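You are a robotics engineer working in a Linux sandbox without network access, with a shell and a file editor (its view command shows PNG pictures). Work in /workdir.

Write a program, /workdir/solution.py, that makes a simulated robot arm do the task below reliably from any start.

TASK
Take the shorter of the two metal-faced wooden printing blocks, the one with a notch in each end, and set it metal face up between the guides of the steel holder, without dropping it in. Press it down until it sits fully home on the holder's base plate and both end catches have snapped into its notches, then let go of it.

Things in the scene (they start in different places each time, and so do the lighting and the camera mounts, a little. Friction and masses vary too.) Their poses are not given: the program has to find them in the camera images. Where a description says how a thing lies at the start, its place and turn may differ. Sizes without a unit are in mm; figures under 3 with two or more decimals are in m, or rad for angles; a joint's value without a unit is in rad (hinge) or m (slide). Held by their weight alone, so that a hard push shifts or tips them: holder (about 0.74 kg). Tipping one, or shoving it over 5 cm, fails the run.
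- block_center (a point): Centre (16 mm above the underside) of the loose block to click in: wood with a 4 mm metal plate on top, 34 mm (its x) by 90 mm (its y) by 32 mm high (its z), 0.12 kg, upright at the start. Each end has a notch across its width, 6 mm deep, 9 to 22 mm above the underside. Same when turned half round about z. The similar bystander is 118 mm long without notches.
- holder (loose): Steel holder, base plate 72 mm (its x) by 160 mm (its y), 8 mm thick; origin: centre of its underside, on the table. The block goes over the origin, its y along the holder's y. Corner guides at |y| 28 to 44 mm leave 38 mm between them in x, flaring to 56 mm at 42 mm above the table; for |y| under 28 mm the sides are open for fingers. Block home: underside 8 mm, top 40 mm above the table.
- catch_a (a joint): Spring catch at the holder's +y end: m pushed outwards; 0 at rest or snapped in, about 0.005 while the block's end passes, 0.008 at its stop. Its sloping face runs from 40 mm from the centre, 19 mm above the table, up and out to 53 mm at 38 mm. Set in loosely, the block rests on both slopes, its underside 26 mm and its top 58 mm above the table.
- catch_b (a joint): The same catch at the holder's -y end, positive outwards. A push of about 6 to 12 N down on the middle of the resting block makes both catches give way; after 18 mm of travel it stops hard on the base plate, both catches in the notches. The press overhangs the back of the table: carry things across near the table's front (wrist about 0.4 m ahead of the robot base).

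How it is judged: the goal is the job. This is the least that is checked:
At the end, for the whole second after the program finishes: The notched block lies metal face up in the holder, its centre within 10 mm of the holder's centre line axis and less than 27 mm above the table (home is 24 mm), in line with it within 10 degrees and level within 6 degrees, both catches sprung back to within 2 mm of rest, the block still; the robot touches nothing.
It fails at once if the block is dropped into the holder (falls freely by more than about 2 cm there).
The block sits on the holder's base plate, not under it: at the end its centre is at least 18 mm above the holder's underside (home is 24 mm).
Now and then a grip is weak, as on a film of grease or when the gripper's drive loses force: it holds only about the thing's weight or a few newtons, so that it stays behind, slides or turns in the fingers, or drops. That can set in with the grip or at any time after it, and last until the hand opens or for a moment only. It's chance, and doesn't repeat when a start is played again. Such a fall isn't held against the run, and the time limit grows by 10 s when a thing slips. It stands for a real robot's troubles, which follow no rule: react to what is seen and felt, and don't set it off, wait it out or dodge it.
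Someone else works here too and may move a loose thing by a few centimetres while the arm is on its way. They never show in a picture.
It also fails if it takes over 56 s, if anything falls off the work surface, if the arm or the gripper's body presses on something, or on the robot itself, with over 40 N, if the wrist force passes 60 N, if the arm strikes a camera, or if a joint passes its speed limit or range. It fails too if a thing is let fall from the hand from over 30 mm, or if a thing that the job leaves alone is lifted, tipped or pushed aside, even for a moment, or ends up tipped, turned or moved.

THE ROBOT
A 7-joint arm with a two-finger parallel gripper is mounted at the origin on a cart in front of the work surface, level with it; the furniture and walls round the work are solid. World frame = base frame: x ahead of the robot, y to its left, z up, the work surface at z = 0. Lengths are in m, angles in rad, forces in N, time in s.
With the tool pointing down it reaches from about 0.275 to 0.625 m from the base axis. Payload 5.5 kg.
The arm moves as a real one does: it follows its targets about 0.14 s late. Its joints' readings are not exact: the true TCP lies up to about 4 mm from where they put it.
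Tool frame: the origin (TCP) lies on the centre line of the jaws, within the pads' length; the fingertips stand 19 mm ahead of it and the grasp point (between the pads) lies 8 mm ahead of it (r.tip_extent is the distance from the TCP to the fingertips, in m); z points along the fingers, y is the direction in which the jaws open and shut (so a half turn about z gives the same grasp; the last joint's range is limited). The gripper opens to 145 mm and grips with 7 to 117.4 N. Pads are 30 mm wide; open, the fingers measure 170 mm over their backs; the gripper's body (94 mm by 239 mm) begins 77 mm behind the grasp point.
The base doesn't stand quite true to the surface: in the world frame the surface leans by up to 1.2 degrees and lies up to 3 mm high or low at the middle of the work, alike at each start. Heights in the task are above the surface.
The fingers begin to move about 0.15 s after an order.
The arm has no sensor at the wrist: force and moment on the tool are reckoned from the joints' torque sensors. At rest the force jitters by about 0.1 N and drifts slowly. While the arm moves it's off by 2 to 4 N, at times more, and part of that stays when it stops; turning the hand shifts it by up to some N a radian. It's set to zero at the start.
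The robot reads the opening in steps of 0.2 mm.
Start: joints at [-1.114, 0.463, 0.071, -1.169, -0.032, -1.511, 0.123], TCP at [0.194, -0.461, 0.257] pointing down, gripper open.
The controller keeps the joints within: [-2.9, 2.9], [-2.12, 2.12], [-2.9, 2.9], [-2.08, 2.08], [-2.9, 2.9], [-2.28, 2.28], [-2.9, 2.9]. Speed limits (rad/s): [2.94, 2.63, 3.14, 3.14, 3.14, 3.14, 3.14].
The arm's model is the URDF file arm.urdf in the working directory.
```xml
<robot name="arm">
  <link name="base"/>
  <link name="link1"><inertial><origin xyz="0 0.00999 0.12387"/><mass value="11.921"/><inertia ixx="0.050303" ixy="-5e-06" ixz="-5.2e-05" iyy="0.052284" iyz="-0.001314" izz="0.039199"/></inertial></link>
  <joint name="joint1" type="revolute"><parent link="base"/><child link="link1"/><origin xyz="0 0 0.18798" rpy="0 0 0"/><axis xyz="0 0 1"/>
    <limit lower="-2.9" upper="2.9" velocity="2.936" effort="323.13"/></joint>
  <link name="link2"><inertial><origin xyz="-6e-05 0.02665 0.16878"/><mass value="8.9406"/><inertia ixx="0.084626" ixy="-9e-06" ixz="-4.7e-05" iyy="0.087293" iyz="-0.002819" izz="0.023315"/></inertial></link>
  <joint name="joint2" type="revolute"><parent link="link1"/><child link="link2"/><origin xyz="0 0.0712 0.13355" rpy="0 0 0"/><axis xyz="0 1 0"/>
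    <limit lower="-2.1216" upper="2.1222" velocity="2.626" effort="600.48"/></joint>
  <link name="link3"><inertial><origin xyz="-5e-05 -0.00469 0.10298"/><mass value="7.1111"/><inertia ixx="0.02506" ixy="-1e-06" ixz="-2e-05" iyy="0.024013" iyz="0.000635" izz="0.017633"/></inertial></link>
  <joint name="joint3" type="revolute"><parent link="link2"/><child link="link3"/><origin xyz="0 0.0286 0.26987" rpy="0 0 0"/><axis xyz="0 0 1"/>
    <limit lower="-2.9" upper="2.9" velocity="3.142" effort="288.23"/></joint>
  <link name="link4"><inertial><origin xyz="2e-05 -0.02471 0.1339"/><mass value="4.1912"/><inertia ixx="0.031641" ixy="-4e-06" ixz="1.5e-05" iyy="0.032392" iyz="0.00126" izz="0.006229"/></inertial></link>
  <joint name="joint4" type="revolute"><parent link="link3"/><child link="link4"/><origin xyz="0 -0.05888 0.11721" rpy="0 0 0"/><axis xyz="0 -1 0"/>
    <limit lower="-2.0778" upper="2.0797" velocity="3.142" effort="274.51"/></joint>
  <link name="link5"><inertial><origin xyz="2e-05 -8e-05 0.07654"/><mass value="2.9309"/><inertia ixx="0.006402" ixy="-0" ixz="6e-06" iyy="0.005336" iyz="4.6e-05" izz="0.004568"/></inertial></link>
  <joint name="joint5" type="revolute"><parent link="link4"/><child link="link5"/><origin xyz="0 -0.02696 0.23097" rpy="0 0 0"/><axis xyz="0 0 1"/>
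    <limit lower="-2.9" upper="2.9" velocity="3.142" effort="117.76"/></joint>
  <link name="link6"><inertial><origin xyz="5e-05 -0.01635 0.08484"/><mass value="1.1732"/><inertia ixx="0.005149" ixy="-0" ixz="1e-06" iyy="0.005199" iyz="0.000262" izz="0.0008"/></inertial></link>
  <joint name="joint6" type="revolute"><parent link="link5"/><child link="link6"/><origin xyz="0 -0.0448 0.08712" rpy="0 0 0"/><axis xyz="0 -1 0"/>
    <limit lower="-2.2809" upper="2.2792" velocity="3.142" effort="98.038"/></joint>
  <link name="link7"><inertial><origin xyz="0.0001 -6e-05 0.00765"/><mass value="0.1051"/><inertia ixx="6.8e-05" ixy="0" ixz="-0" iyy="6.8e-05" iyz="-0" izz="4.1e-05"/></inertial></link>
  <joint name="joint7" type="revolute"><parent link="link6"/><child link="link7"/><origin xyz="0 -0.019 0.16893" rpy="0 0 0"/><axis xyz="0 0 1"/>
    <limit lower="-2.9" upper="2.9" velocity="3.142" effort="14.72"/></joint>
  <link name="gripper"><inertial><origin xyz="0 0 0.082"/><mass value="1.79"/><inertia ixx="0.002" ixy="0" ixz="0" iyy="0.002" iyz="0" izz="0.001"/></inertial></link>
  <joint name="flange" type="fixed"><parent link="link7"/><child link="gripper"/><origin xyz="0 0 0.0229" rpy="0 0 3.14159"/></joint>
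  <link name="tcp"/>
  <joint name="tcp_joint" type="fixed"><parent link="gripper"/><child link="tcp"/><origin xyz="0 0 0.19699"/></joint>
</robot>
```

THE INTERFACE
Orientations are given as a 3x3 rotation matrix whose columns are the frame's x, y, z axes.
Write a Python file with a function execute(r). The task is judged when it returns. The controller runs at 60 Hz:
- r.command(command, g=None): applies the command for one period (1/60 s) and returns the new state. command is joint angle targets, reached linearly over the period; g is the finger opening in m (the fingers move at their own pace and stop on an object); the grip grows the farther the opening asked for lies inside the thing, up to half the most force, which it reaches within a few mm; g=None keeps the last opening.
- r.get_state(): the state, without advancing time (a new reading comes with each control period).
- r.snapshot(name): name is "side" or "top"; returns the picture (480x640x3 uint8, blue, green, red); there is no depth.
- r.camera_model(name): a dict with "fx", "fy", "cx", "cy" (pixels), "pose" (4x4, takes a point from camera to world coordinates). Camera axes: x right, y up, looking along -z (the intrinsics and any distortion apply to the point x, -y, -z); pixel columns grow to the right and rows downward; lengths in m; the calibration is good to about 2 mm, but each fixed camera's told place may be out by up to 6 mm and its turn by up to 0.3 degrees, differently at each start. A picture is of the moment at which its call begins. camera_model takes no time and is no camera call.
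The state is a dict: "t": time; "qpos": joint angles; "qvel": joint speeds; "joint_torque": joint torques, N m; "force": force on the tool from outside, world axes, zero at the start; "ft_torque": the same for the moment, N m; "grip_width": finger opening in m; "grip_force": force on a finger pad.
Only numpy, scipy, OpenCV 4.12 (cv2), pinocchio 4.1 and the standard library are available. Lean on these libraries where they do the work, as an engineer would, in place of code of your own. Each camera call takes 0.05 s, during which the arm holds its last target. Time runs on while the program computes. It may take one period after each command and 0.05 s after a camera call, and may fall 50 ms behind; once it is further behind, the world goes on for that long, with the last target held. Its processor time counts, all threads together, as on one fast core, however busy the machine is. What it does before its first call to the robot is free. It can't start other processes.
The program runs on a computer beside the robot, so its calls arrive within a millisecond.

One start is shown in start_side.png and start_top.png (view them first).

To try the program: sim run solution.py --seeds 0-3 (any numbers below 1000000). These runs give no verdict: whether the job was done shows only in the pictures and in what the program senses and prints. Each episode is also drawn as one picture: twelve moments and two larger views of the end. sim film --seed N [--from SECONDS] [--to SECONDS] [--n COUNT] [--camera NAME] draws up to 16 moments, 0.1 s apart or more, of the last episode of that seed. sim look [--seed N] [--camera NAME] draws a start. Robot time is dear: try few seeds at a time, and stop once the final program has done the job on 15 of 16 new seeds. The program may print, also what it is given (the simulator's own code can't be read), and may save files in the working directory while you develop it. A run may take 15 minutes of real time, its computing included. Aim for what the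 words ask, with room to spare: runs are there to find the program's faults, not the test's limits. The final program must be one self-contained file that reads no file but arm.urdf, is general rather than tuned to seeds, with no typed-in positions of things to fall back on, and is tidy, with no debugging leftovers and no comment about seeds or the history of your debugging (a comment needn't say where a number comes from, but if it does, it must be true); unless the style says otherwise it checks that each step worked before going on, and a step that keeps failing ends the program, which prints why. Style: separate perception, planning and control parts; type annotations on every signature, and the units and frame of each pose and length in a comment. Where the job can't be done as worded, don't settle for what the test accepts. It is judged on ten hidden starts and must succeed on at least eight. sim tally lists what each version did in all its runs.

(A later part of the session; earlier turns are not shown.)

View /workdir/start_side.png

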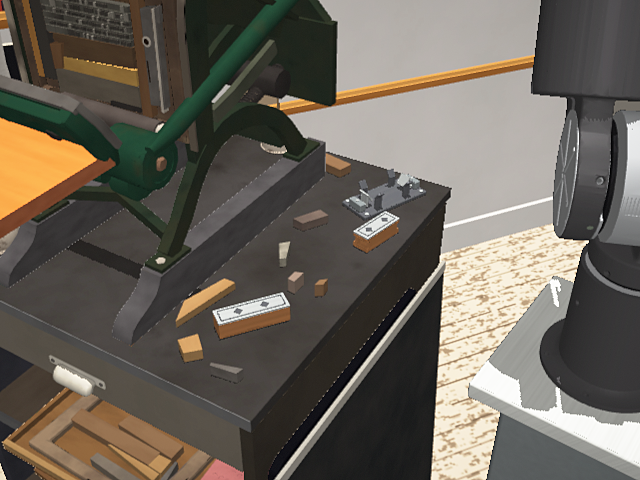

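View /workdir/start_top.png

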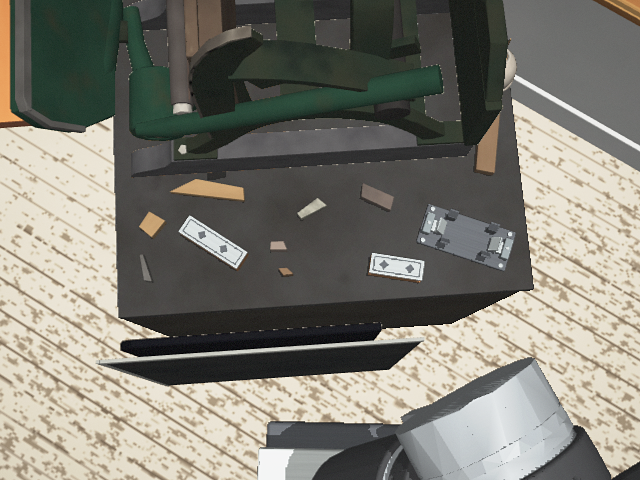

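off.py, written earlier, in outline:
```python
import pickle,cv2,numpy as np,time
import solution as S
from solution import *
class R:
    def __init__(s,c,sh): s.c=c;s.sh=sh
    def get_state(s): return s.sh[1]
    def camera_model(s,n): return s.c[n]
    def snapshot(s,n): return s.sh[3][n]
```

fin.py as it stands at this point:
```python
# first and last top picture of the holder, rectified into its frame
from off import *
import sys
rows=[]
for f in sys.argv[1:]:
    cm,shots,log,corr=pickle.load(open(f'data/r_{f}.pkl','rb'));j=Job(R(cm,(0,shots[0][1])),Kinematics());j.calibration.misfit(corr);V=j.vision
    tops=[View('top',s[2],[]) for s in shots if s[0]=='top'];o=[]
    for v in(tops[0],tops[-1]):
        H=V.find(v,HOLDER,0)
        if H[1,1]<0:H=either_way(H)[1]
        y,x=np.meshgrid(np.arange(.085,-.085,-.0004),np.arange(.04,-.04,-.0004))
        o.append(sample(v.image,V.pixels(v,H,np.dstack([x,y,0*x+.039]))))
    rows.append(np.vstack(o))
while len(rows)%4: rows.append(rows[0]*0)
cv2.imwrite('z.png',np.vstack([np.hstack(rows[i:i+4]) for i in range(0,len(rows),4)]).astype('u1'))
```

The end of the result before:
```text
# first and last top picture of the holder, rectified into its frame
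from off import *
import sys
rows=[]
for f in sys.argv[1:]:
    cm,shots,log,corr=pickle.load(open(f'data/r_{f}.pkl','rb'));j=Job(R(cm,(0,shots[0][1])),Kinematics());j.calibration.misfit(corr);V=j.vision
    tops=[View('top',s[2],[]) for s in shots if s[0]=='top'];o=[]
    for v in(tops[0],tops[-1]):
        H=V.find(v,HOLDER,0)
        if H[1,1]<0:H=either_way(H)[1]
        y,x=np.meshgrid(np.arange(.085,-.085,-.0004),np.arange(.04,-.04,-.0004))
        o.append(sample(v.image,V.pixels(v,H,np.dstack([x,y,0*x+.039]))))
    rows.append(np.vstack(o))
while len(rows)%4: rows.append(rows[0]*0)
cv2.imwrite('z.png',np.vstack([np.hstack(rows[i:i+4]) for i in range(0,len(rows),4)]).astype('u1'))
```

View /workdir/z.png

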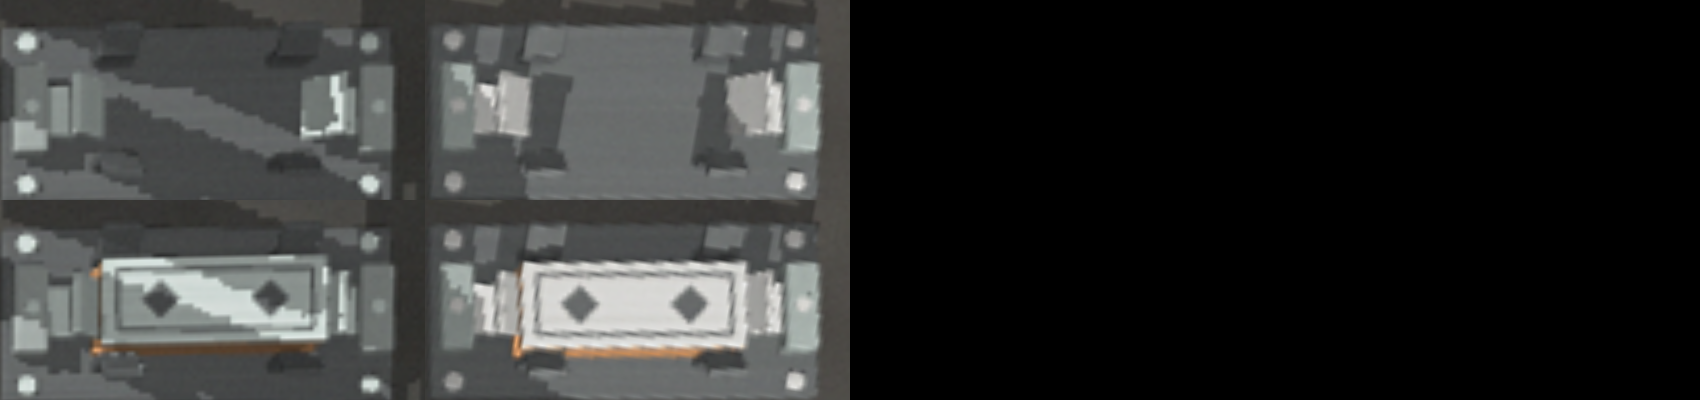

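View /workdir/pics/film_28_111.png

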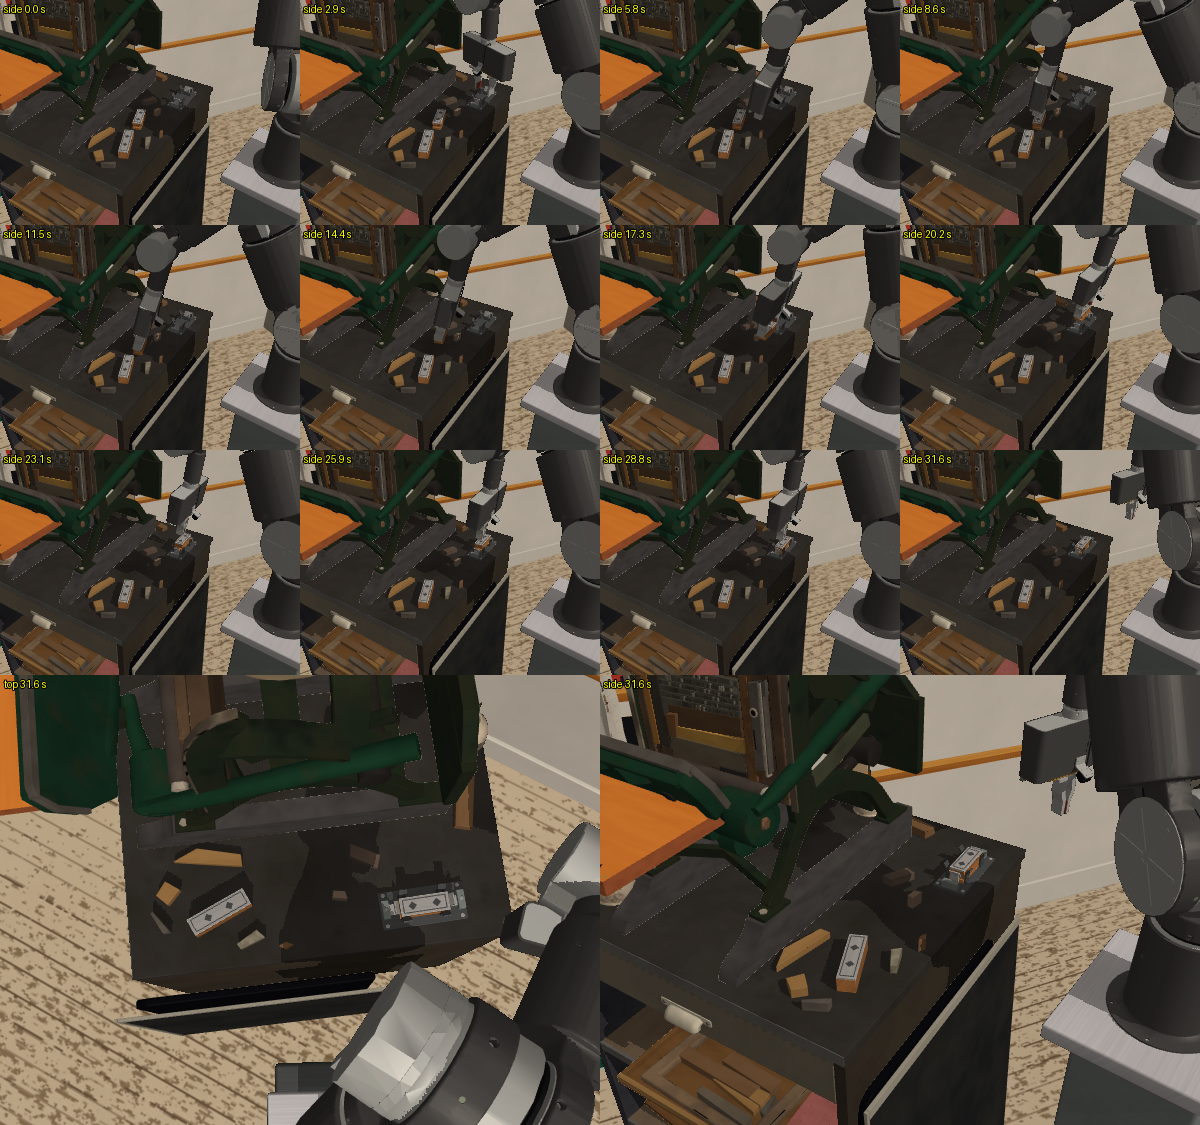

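```bash
cd /workdir && md5sum solution.py && sim run solution.py --seeds 200-203
```

```text
00e48e5fb2a55d6e1456b469a9801ffe  solution.py
seed 200: ran (23.92 s, 0.97 s of it while the program computed)
  peaks (forces smoothed over 0.04 s; joint_speed as a share of its limit): {'wrist_N': 20.43, 'joint_speed': 0.51}
  printed:
    The block is home in the holder.
seed 201: ran (23.13 s, 0.87 s of it while the program computed)
  peaks (forces smoothed over 0.04 s; joint_speed as a share of its limit): {'wrist_N': 27.8, 'joint_speed': 0.51}
  printed:
    The block is home in the holder.
seed 202: ran (25.42 s, 0.99 s of it while the program computed)
  peaks (forces smoothed over 0.04 s; joint_speed as a share of its limit): {'wrist_N': 24.18, 'joint_speed': 0.51}
  printed:
    The block is home in the holder.
seed 203: ran (29.91 s, 1.21 s of it while the program computed)
  peaks (forces smoothed over 0.04 s; joint_speed as a share of its limit): {'wrist_N': 15.55, 'joint_speed': 0.51}; upsets: ['block was moved 23 mm at 2.9 s']
  printed:
    Setback at 5.2 s: the block has been moved.
    The block is home in the holder.
seed 200 drawn, picture: /workdir/pics/film_32_200.png
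seed 201 drawn, picture: /workdir/pics/film_32_201.png
seed 202 drawn, picture: /workdir/pics/film_32_202.png
seed 203 drawn, picture: /workdir/pics/film_32_203.png
4 run
```

```bash
cd /workdir && cat > crop.py <<'E'
# holder region of the first and the last top picture, enlarged
import sys,glob,cv2,numpy as np,subprocess,re
cols=[]
for s in sys.argv[1:]:
    out=subprocess.run(['sim','film','--seed',s,'--camera','top','--n','2'],capture_output=True,text=True).stdout
    print(out.strip())
E
python3 crop.py 203; sim film --help | head -30
```

View /workdir/pics/film_32_203.png

```text
picture: /workdir/pics/part_3_203.png
usage: sim film [-h] [--seed SEED] [--from START] [--to STOP] [--n N]
                [--camera CAMERA]

options:
  -h, --help       show this help message and exit
  --seed SEED
  --from START
  --to STOP
  --n N
  --camera CAMERA
```

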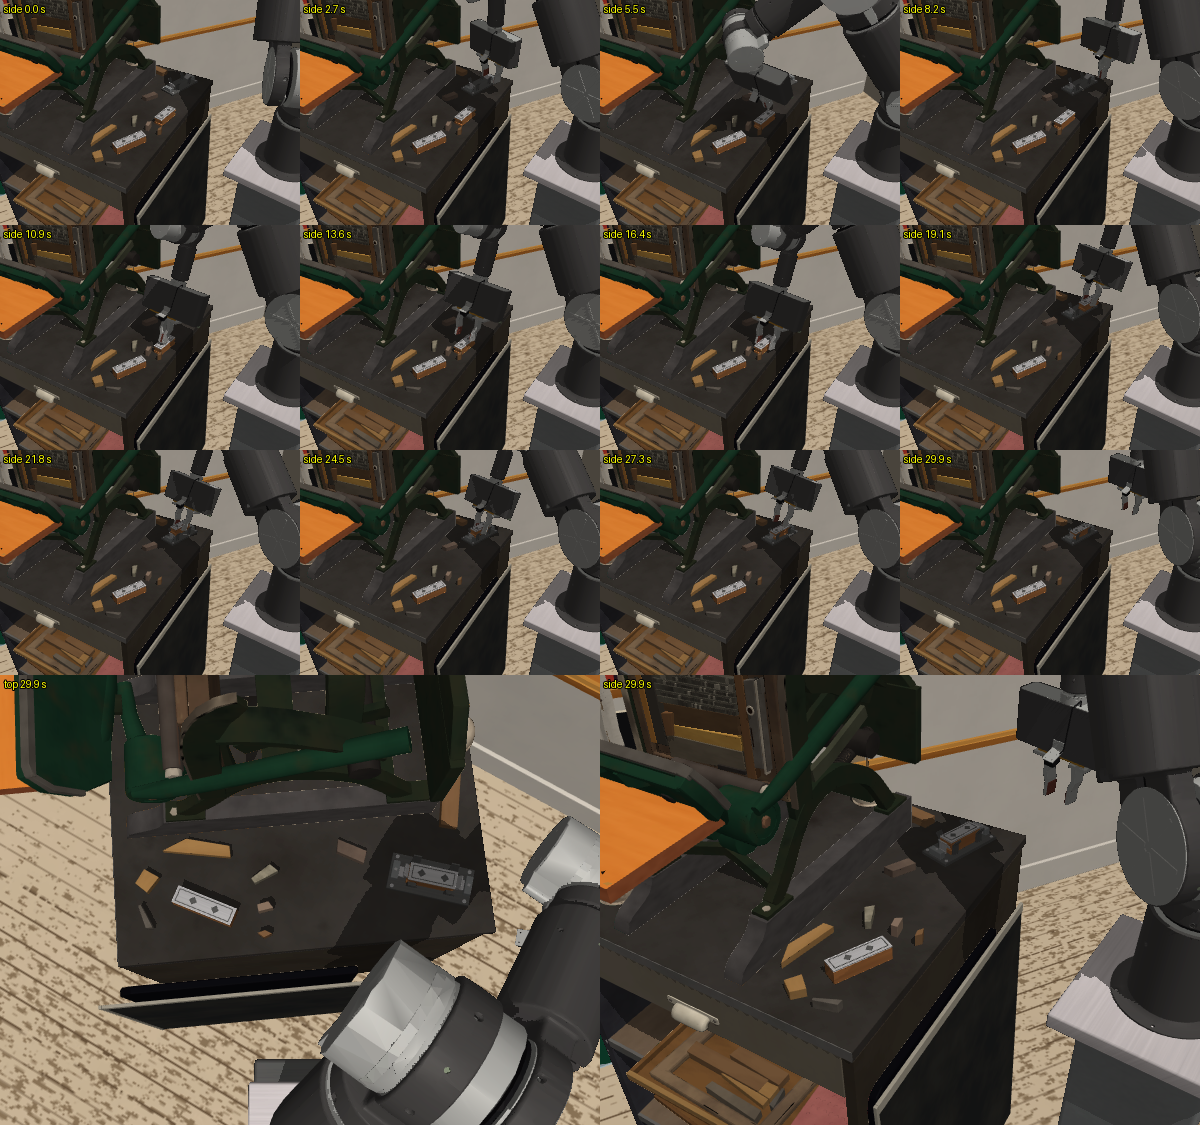

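```bash
cd /workdir && ./go 203; cat hm.py
```

```text
seed 203: ran (29.46 s, 1.66 s of it while the program computed)
  peaks (forces smoothed over 0.04 s; joint_speed as a share of its limit): {'wrist_N': 20.28, 'joint_speed': 0.51}; upsets: ['block was moved 23 mm at 3.0 s']
  printed:
    0.0 survey B [448.   54.1  33.1 176.6   0.1] H [ 525.2 -177.6    1.1  168.1    0.1] rel [ 123.4 -210.8   32.     8.5    0. ] True
    3.9 Grasp(by_ends=False, lean=0.38, yaw=1.5707963267948966)  [451.7  50.5  34.8 176.4   0.3] [0.054 0.01 ]
    5.3  see B vis 0.91 sc 0.57 [12.  -4.3 -0.4] w 2.0 f 0
    Setback at 5.3 s: the block has been moved.
    7.2 survey B [440.6  70.3  34.7  -3.5   0.3] H [ 529.  -181.3    4.   167.7    0.3] rel [ 139.8 -226.9   32.  -171.2    0. ] True
    7.2 Grasp(by_ends=False, lean=-0.38, yaw=4.71238898038469)  [440.6  70.3  34.7  -3.5   0.3] [0.054 0.01 ]
    9.5  see B vis 0.88 sc 0.86 [ 0.3 -0.  -0.3] w 2.0 f 0
    12.1 feel 0.005 short 6.0 [ 1.6 -1.  11.5]
    12.6  see B vis 0.84 sc 0.86 [-0.8  0.2 -0.1] w 2.0 f 0
    13.7  see B vis 0.83 sc 0.85 [ 0.   0.2 -0.2] w 54.0 f 0
    18.0  see B vis 0.56 sc 0.81 [-1.7 -0.5  0.7] w 33.7 f 59
    20.1  see B vis 0.53 sc 0.88 [-0.2 -1.   1. ] w 33.7 f 59
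    20.1  see H vis 0.83 sc 0.85 [ 0.4 -0.  -0.3] w 33.7 f 59
    25.4 feel 0.005 short 5.4 [-1.6  3.5 21.3]
    27.6 survey B [ 529.5 -182.6   41.8  -11.     1.6] H [ 529.7 -181.7    3.1  168.3    0.3] rel [  -0.1    1.1   38.7 -179.3    1.7] False
    The block is home in the holder.
    table [ 0.002  -0.0041 -0.004 ] misfit 1.2 [ 0.9 -0.4 -0.8  0.1 -0. ]
    id 248869
seed 203 drawn, picture: /workdir/pics/film_33_203.png
1 run
from off import *
import sys
for f in sys.argv[1:]:
    cm,shots,log,corr=pickle.load(open(f'data/r_{f}.pkl','rb'));j=Job(R(cm,(0,shots[0][1])),Kinematics());j.calibration.misfit(corr);V=j.vision
    Hs=[V.find(View('top',s[2],[]),HOLDER,0) for s in shots if s[0]=='top'];sv=View('side',shots[1][2],[])
    a,sc=V.track(sv,V.pattern(sv,HOLDER,Hs[0]),Hs[0],.01)
    print(f,'moved',[((H[:2,3]-Hs[0][:2,3])*1000).round(1) for H in Hs[1:]],'side-top',((a[:2,3]-Hs[0][:2,3])*1000).round(1),round(sc,2),'H0',P(Hs[0]))
cm,shots,log,corr=pickle.load(open('data/r_254580.pkl','rb'));K=Kinematics()
for s in [s for s in log if 16.5<s['t']<21.2][::8]: print('%.2f'%s['t'],(K.tool(s['qpos'])[:3,3]*1000).round(1),s['force'].round(1),s['ft_torque'].round(2),round(s['grip_force']))
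```

```bash
cd /workdir && cat > tr.py <<'E'
from off import *
import sys
cm,shots,log,corr=pickle.load(open(f'data/r_{sys.argv[1]}.pkl','rb'));K=Kinematics()
for s in [s for s in log if float(sys.argv[2])<s['t']<float(sys.argv[3])][::int(sys.argv[4])]: print('%.2f'%s['t'],(K.tool(s['qpos'])[:3,3]*1000).round(1),s['force'].round(1),round(s['grip_force']))
E
python3 tr.py 248869 21.5 25.2 10; python3 tr.py 248869 25.2 25.9 2; python3 fin.py 248869
```

View /workdir/z.png

```text
21.51 [ 528.6 -185.7   70.8] [-1.4  2.8 -2.2] 59
21.68 [ 528.6 -185.8   67.9] [-2.6  1.7 -1.5] 59
21.84 [ 528.5 -185.8   65. ] [-1.9  1.8 -1.7] 59
22.01 [ 528.8 -185.2   62.3] [-2.3  2.1 -2.1] 59
22.18 [ 528.8 -185.1   59.9] [-1.3  1.6  0.7] 59
22.34 [ 528.9 -185.2   59.6] [-1.7  2.7  1.5] 59
22.51 [ 529.2 -185.1   58.9] [-1.8  2.1  3. ] 59
22.68 [ 529.1 -184.8   56.8] [-1.8  2.1  4.1] 59
22.84 [ 529.  -184.9   55.1] [-2.   2.8  4.4] 59
23.01 [ 529.  -185.    53.5] [-1.4  3.2  4.9] 59
23.18 [ 528.9 -185.    51.6] [-0.4  2.3 -2.2] 59
23.34 [ 528.8 -184.9   49.9] [-2.1  2.1 -0.6] 59
23.51 [ 528.8 -185.    49.4] [-2.2  2.7 -0.8] 59
23.68 [ 528.9 -185.    49.3] [-2.8  2.7 -0.8] 59
23.84 [ 529.2 -184.8   48.6] [-1.2  1.5 -1.3] 59
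24.01 [ 529.1 -184.7   47.4] [-1.9  1.6 -1.7] 59
24.18 [ 529.1 -184.7   46.7] [-2.1  2.2 -0.2] 59
24.34 [ 529.1 -184.8   45.9] [-1.3  2.1 -0.4] 59
24.51 [ 528.9 -185.3   45.1] [-2.   2.  -0.5] 59
24.68 [ 528.8 -185.4   44.2] [-1.9  2.1 -5.6] 59
24.84 [ 528.5 -185.3   43. ] [-2.3  3.1 -9.4] 59
25.01 [ 528.8 -185.4   42.6] [-2.   3.4 -5.1] 59
25.18 [ 529.2 -185.7   42.1] [-1.1  4.7  2.3] 59
25.21 [ 529.2 -185.7   42. ] [-1.3  4.3 10.1] 59
25.24 [ 529.2 -185.7   42. ] [-1.1  4.1 15.3] 59
25.27 [ 529.2 -185.7   42. ] [-0.9  4.1 16.2] 59
25.31 [ 529.2 -185.7   42. ] [-1.   4.2 16.2] 59
25.34 [ 529.2 -185.7   42. ] [-1.2  4.  16.2] 59
25.38 [ 529.2 -185.7   42. ] [-3.5  5.5 18.4] 59
25.41 [ 529.2 -185.7   42. ] [-3.8  5.4 19.2] 59
25.44 [ 529.2 -185.7   42. ] [-3.8  5.3 19.3] 59
25.48 [ 529.2 -185.7   42. ] [-3.9  5.5 19.2] 59
25.51 [ 529.2 -185.7   42. ] [-3.9  5.4 19.1] 59
25.54 [ 529.2 -185.7   42. ] [-4.   5.5 19.2] 59
25.57 [ 529.2 -185.7   41.9] [ 1.2  0.6 -0.4] 0
25.61 [ 529.2 -185.7   41.9] [-1.5  3.1 -0.9] 0
25.64 [ 529.2 -185.7   41.9] [-2.2  3.  -2.3] 0
25.68 [ 529.2 -185.7   41.9] [-1.6  2.9 -1.4] 0
25.71 [ 529.2 -185.7   41.9] [-2.1  2.8 -1.9] 0
25.74 [ 529.2 -185.7   41.9] [-2.   2.7 -1.9] 0
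25.77 [ 529.2 -185.7   41.9] [-1.8  2.5 -1.8] 0
25.81 [ 529.2 -185.7   41.9] [-1.9  2.7 -2. ] 0
25.84 [ 529.2 -185.7   41.9] [-1.9  2.7 -1.7] 0
25.88 [ 529.2 -185.7   41.9] [-1.8  2.5 -1.9] 0
```

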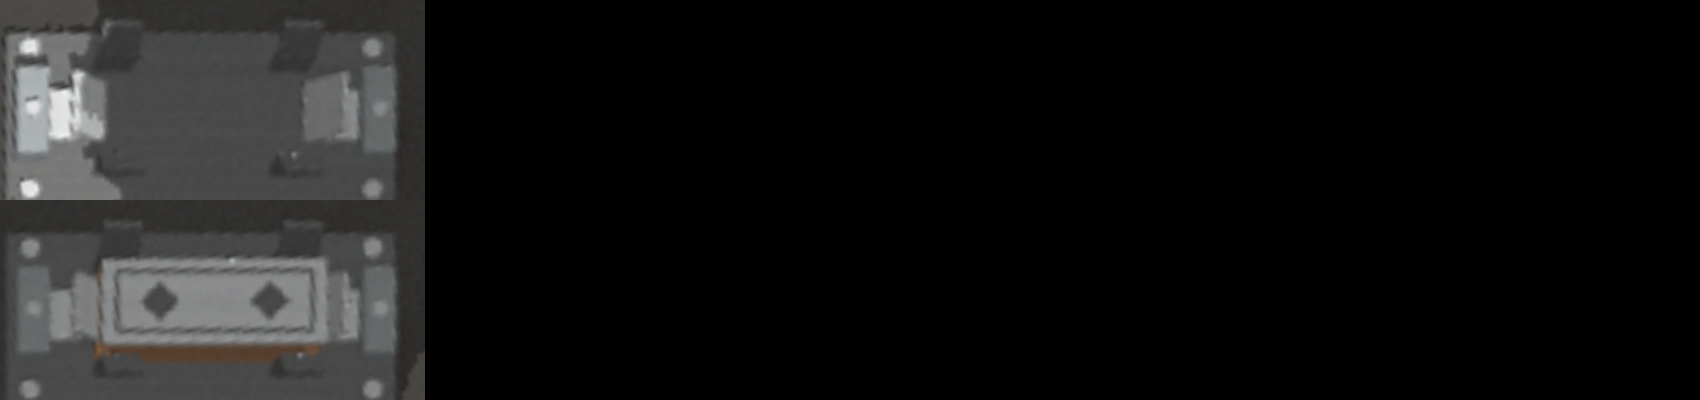

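```bash
cd /workdir && sim run solution.py --seeds 204-207; python3 -c "
import cv2;print(cv2.imread('pics/part_3_203.png').shape)"
```

```text
seed 204: ran (24.41 s, 1.04 s of it while the program computed)
  peaks (forces smoothed over 0.04 s; joint_speed as a share of its limit): {'wrist_N': 19.76, 'joint_speed': 0.51}
  printed:
    The block is home in the holder.
seed 205: ran (32.83 s, 3.33 s of it while the program computed)
  peaks (forces smoothed over 0.04 s; joint_speed as a share of its limit): {'wrist_N': 26.06, 'joint_speed': 0.51}; upsets: ['block was moved 21 mm at 3.0 s']
  printed:
    Setback at 4.0 s: no grasp leaves room for the hand at both the block and the holder.
    The block is home in the holder.
seed 206: ran (33.32 s, 1.32 s of it while the program computed)
  peaks (forces smoothed over 0.04 s; joint_speed as a share of its limit): {'wrist_N': 21.48, 'joint_speed': 0.51}; upsets: ['block was moved 22 mm at 3.3 s']
  printed:
    Setback at 6.5 s: the block has been moved.
    The block is home in the holder.
seed 207: ran (31.08 s, 1.3 s of it while the program computed)
  peaks (forces smoothed over 0.04 s; joint_speed as a share of its limit): {'wrist_N': 38.67, 'joint_speed': 0.51}; upsets: ['block was moved 16 mm at 2.9 s']
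  printed:
    Setback at 5.3 s: the block has been moved.
    The block is home in the holder.
seed 204 drawn, picture: /workdir/pics/film_37_204.png
seed 205 drawn, picture: /workdir/pics/film_37_205.png
seed 206 drawn, picture: /workdir/pics/film_37_206.png
seed 207 drawn, picture: /workdir/pics/film_37_207.png
4 run
(450, 1200, 3)
```

```bash
cd /workdir && ./go 205; cat off.py; cat fuzz.py
```

View /workdir/pics/film_37_205.png

```text
seed 205: ran (32.77 s, 3.27 s of it while the program computed)
  peaks (forces smoothed over 0.04 s; joint_speed as a share of its limit): {'wrist_N': 26.05, 'joint_speed': 0.51}; upsets: ['block was moved 21 mm at 2.9 s']
  printed:
    0.0 survey B [551.9  70.4  31.4 -16.3   0.1] H [ 517.9 -192.1   -0.1  165.8    0.1] rel [  31.4 -262.7   32.   177.9    0. ] True
    Setback at 3.9 s: no grasp leaves room for the hand at both the block and the holder.
    7.7 survey B [549.2  45.   33.6 163.5   0.4] H [ 516.6 -196.6    2.8  165.6    0.4] rel [  28.5 -242.    32.    -2.1    0. ] True
    7.7 Grasp(by_ends=True, lean=0.24, yaw=3.141592653589793)  [549.2  45.   33.6 163.5   0.4] [0.11 0.01]
    10.4  see B vis 0.98 sc 0.84 [ 0.  -0.6  0. ] w 2.0 f 0
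    12.7 feel 0.005 short 7.2 [-2.2  0.7  9.3]
    13.2  see B vis 0.96 sc 0.85 [2.2 1.8 0.2] w 2.0 f 0
    14.4  see B vis 0.96 sc 0.84 [-0.1  0.3 -0.1] w 110.0 f 0
    18.2  see B vis 0.71 sc 0.88 [-0.4  0.9  0.5] w 89.7 f 59
    20.5  see B vis 0.68 sc 0.75 [-0.1 -1.   1.5] w 89.7 f 59
    20.5  see H vis 0.86 sc 0.94 [-0.  -0.  -0.1] w 89.7 f 59
    24.6  see B vis 0.98 sc 0.67 [ 0.  -1.2  0.5] w 2.0 f 0
    29.6 feel 0.005 short 6.6 [-7.   2.  23.8]
    31.1 survey B [ 514.4 -196.5   43.1  165.6    1.1] H [ 516.5 -195.8    3.   165.6    0.4] rel [ 1.7  1.3 40.   0.1  1.1] False
    The block is home in the holder.
    table [ 0.0016 -0.0055 -0.0032] misfit 1.1 [ 1.8 -0.4 -1.6  0.2  0. ]
    id 255038
seed 205 drawn, picture: /workdir/pics/film_38_205.png
1 run
import pickle,cv2,numpy as np,time
import solution as S
from solution import *
np.set_printoptions(suppress=True,precision=4,linewidth=160)
class R:
    def __init__(s,c,sh): s.c=c;s.sh=sh
    def get_state(s): return s.sh[1]
    def camera_model(s,n): return s.c[n]
    def snapshot(s,n): return s.sh[3][n]
def P(T): return np.r_[T[:3,3],np.degrees([yaw_of(T),tilt_of(T)])]
if __name__=='__main__':
  for f in('p1','p2'):
    c,sh,log=pickle.load(open(f'data/{f}.pkl','rb'));D={s[0]:s for s in sh}
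    r=R(c,sh[0]);j=Job(r,Kinematics());t=time.process_time()
    sc=j.survey();print('survey',time.process_time()-t,P(sc.block),P(sc.holder),sc.on_table,j.calibration.misfit(j.calibration.correction))
    cam=j.calibration.cameras['top']
    if f=='p1':
        print(apply(FURNITURE.T,cam.lift(np.array([(541,270),(122,317),(105,112),(512,75),(126,174),(468,137)]),np.eye(4),0)))
        for n in('b','hover'):
            r.sh=D[n];j.arm.state=D[n][1];t=time.process_time();j.vision.sight_pad(j.look('side'),j.arm.tool,j.arm.opening);sc=j.vision.updated(sc)
            print(n,time.process_time()-t,P(sc.block),P(sc.holder),j.calibration.misfit(j.calibration.correction))
        ims=[]
        for n in('b','hover','down','closed','lift','over'):
            r.sh=D[n];j.arm.state=D[n][1];v=j.look('side')
            for p,T in((BLOCK,sc.block),(HOLDER,sc.holder)):
                a,s=j.vision.track(v,p,T);print(n,j.vision.visible(v,p,T),s,P(relative(T,a)))
            ims.append(cv2.resize((v.image*(.6+.4*v.open[...,None]))[50:330,180:460],None,fx=2,fy=2))
        cv2.imwrite('z.png',np.vstack([np.hstack(ims[:3]),np.hstack(ims[3:])]))
    else:
        for s,x,T in log[::1]:
            if any(abs(s['t']-(q[1]['t']-.5))<.009 for q in sh[1:]) or s is log[-1][0]: print('contact',T[:3,3],j.kinematics.press_gap(j.kinematics.solve(pose((-.02,0,0))@T,s['qpos'])))
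    t=time.process_time();o=j.vision.obstacles(sc);print('obs',time.process_time()-t,len(o));t=time.process_time()
    print(j.planner.choose_grasp(j.arm.target,sc,o),time.process_time()-t)
# whole job with a perfect arm and perfect vision, on the start layouts with random moves
from off import *
import sys,os,collections,multiprocessing as mp
cm,sh,log=pickle.load(open('data/p1.pkl','rb'))
L=pickle.load(open('data/layouts.pkl','rb'))
class Rob:
    def __init__(s): s.st=dict(sh[0][1]);s.st['force']=np.zeros(3);s.st['t']=0;s.qs=[]
    def get_state(s): return s.st
    def camera_model(s,n): return cm[n]
    def snapshot(s,n): return np.zeros((4,4,3))
    def command(s,q,g=None):
        s.qs.append(q);s.st=dict(s.st,qpos=q,t=s.st['t']+1/60)
        if g is not None: s.st['grip_width']=g
        return s.st
def one(k):
    rng=np.random.default_rng(k);s=k%len(L);B0,H0,o=L[s];r=Rob();j=Job(r,Kinematics());W=dict(B=B0,H=H0,ev=[],n=0)
    def mv(T):
        for _ in range(50):
            a=rng.uniform(0,6.3);N=pose(rng.uniform(.015,.035)*np.array([np.cos(a),np.sin(a),0]))@T
            if (T is H0 or gap(nearby(N,o),BLOCK_SOLIDS)>.015) and over_table(N[:3,3],-.03): return N
        return T
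    mode=(k//len(L))%4
    B1=mv(B0) if mode in(1,3) else B0;H1=mv(H0) if mode==2 else H0
    V=j.vision;V.align_cameras=lambda*a:0;V.updated=lambda s:s;V.sight_pad=lambda*a:0;j.calibration.add=lambda c:0
    V.survey=lambda t,sd:Scene((t,sd),W['B'],W['H'],W['B'][2,3]<.035,o);V.pattern=lambda*a,**k:0;V.find=lambda*a:W['H']
    def confirm(v,p,f,tol,least_score):
        if least_score<.5: W['H']=H1;return f if distance(f,H1)<.002 else None
        if W['B'] is B0: W['B']=B1
        return f if j.arm.holding or distance(f,W['B'])<.009 else None
    V.confirm=confirm
    nm=j.planner.next_move
    def nm2(*a):
        t=time.process_time()
        try: g,sp=nm(*a)
        finally: W['cpu']=max(W.get('cpu',0),time.process_time()-t)
        W['g']=g;W['ev'].append(('end' if g.by_ends else 'side')+('*' if sp is not None else ''));return g,sp
    j.planner.next_move=nm2
    def grip(w): j.arm.move_fingers(w);j.arm.held_width=w
    j.arm.grip=grip;rl=j.arm.release
    def release(): W['B']=j.arm.tool@np.linalg.inv(W['g'].holding);rl()
    j.arm.release=release
    def lower(goal,speed,rest,limit):
        j.arm.feel(j.line(raised(goal,.006)),speed,rest,limit);j.line(raised(goal,-.007));j.arm.feel(j.line(goal),CREEP_SPEED,rest,limit)
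        if limit>20: W['B']=W['H']@pose((0,0,.04))
        return goal
    j.lower=lower;msgs=[];S.print=msgs.append
    j.run()
    qs=np.array(r.qs);g=min(j.kinematics.press_gap(q) for q in qs[::4])
    return k,s+1,mode,'home' in msgs[-1] and 'Giving' not in msgs[-1],round(r.st['t'],1),round(g,4),round(abs(np.diff(qs,axis=0)).max()*60,2),round(W.get('cpu',0),2),W['ev'][:3],sorted({m.split(': ')[1] for m in msgs if ':' in m and 'been moved' not in m})
if __name__=='__main__':
    res=mp.Pool(4).map(one,range(64*int(sys.argv[1])))
    for x in res:
        if not x[3] or x[-1] or x[4]>40: print(x)
    print('ok',np.mean([x[3] for x in res]),'t',np.percentile([x[4] for x in res],[5,50,95,100]),'gap',np.percentile([x[5] for x in res],[0,5,25,50]),'qd',max(x[6] for x in res),'cpu',max(x[7] for x in res),collections.Counter(e for x in res for e in x[8]))
```

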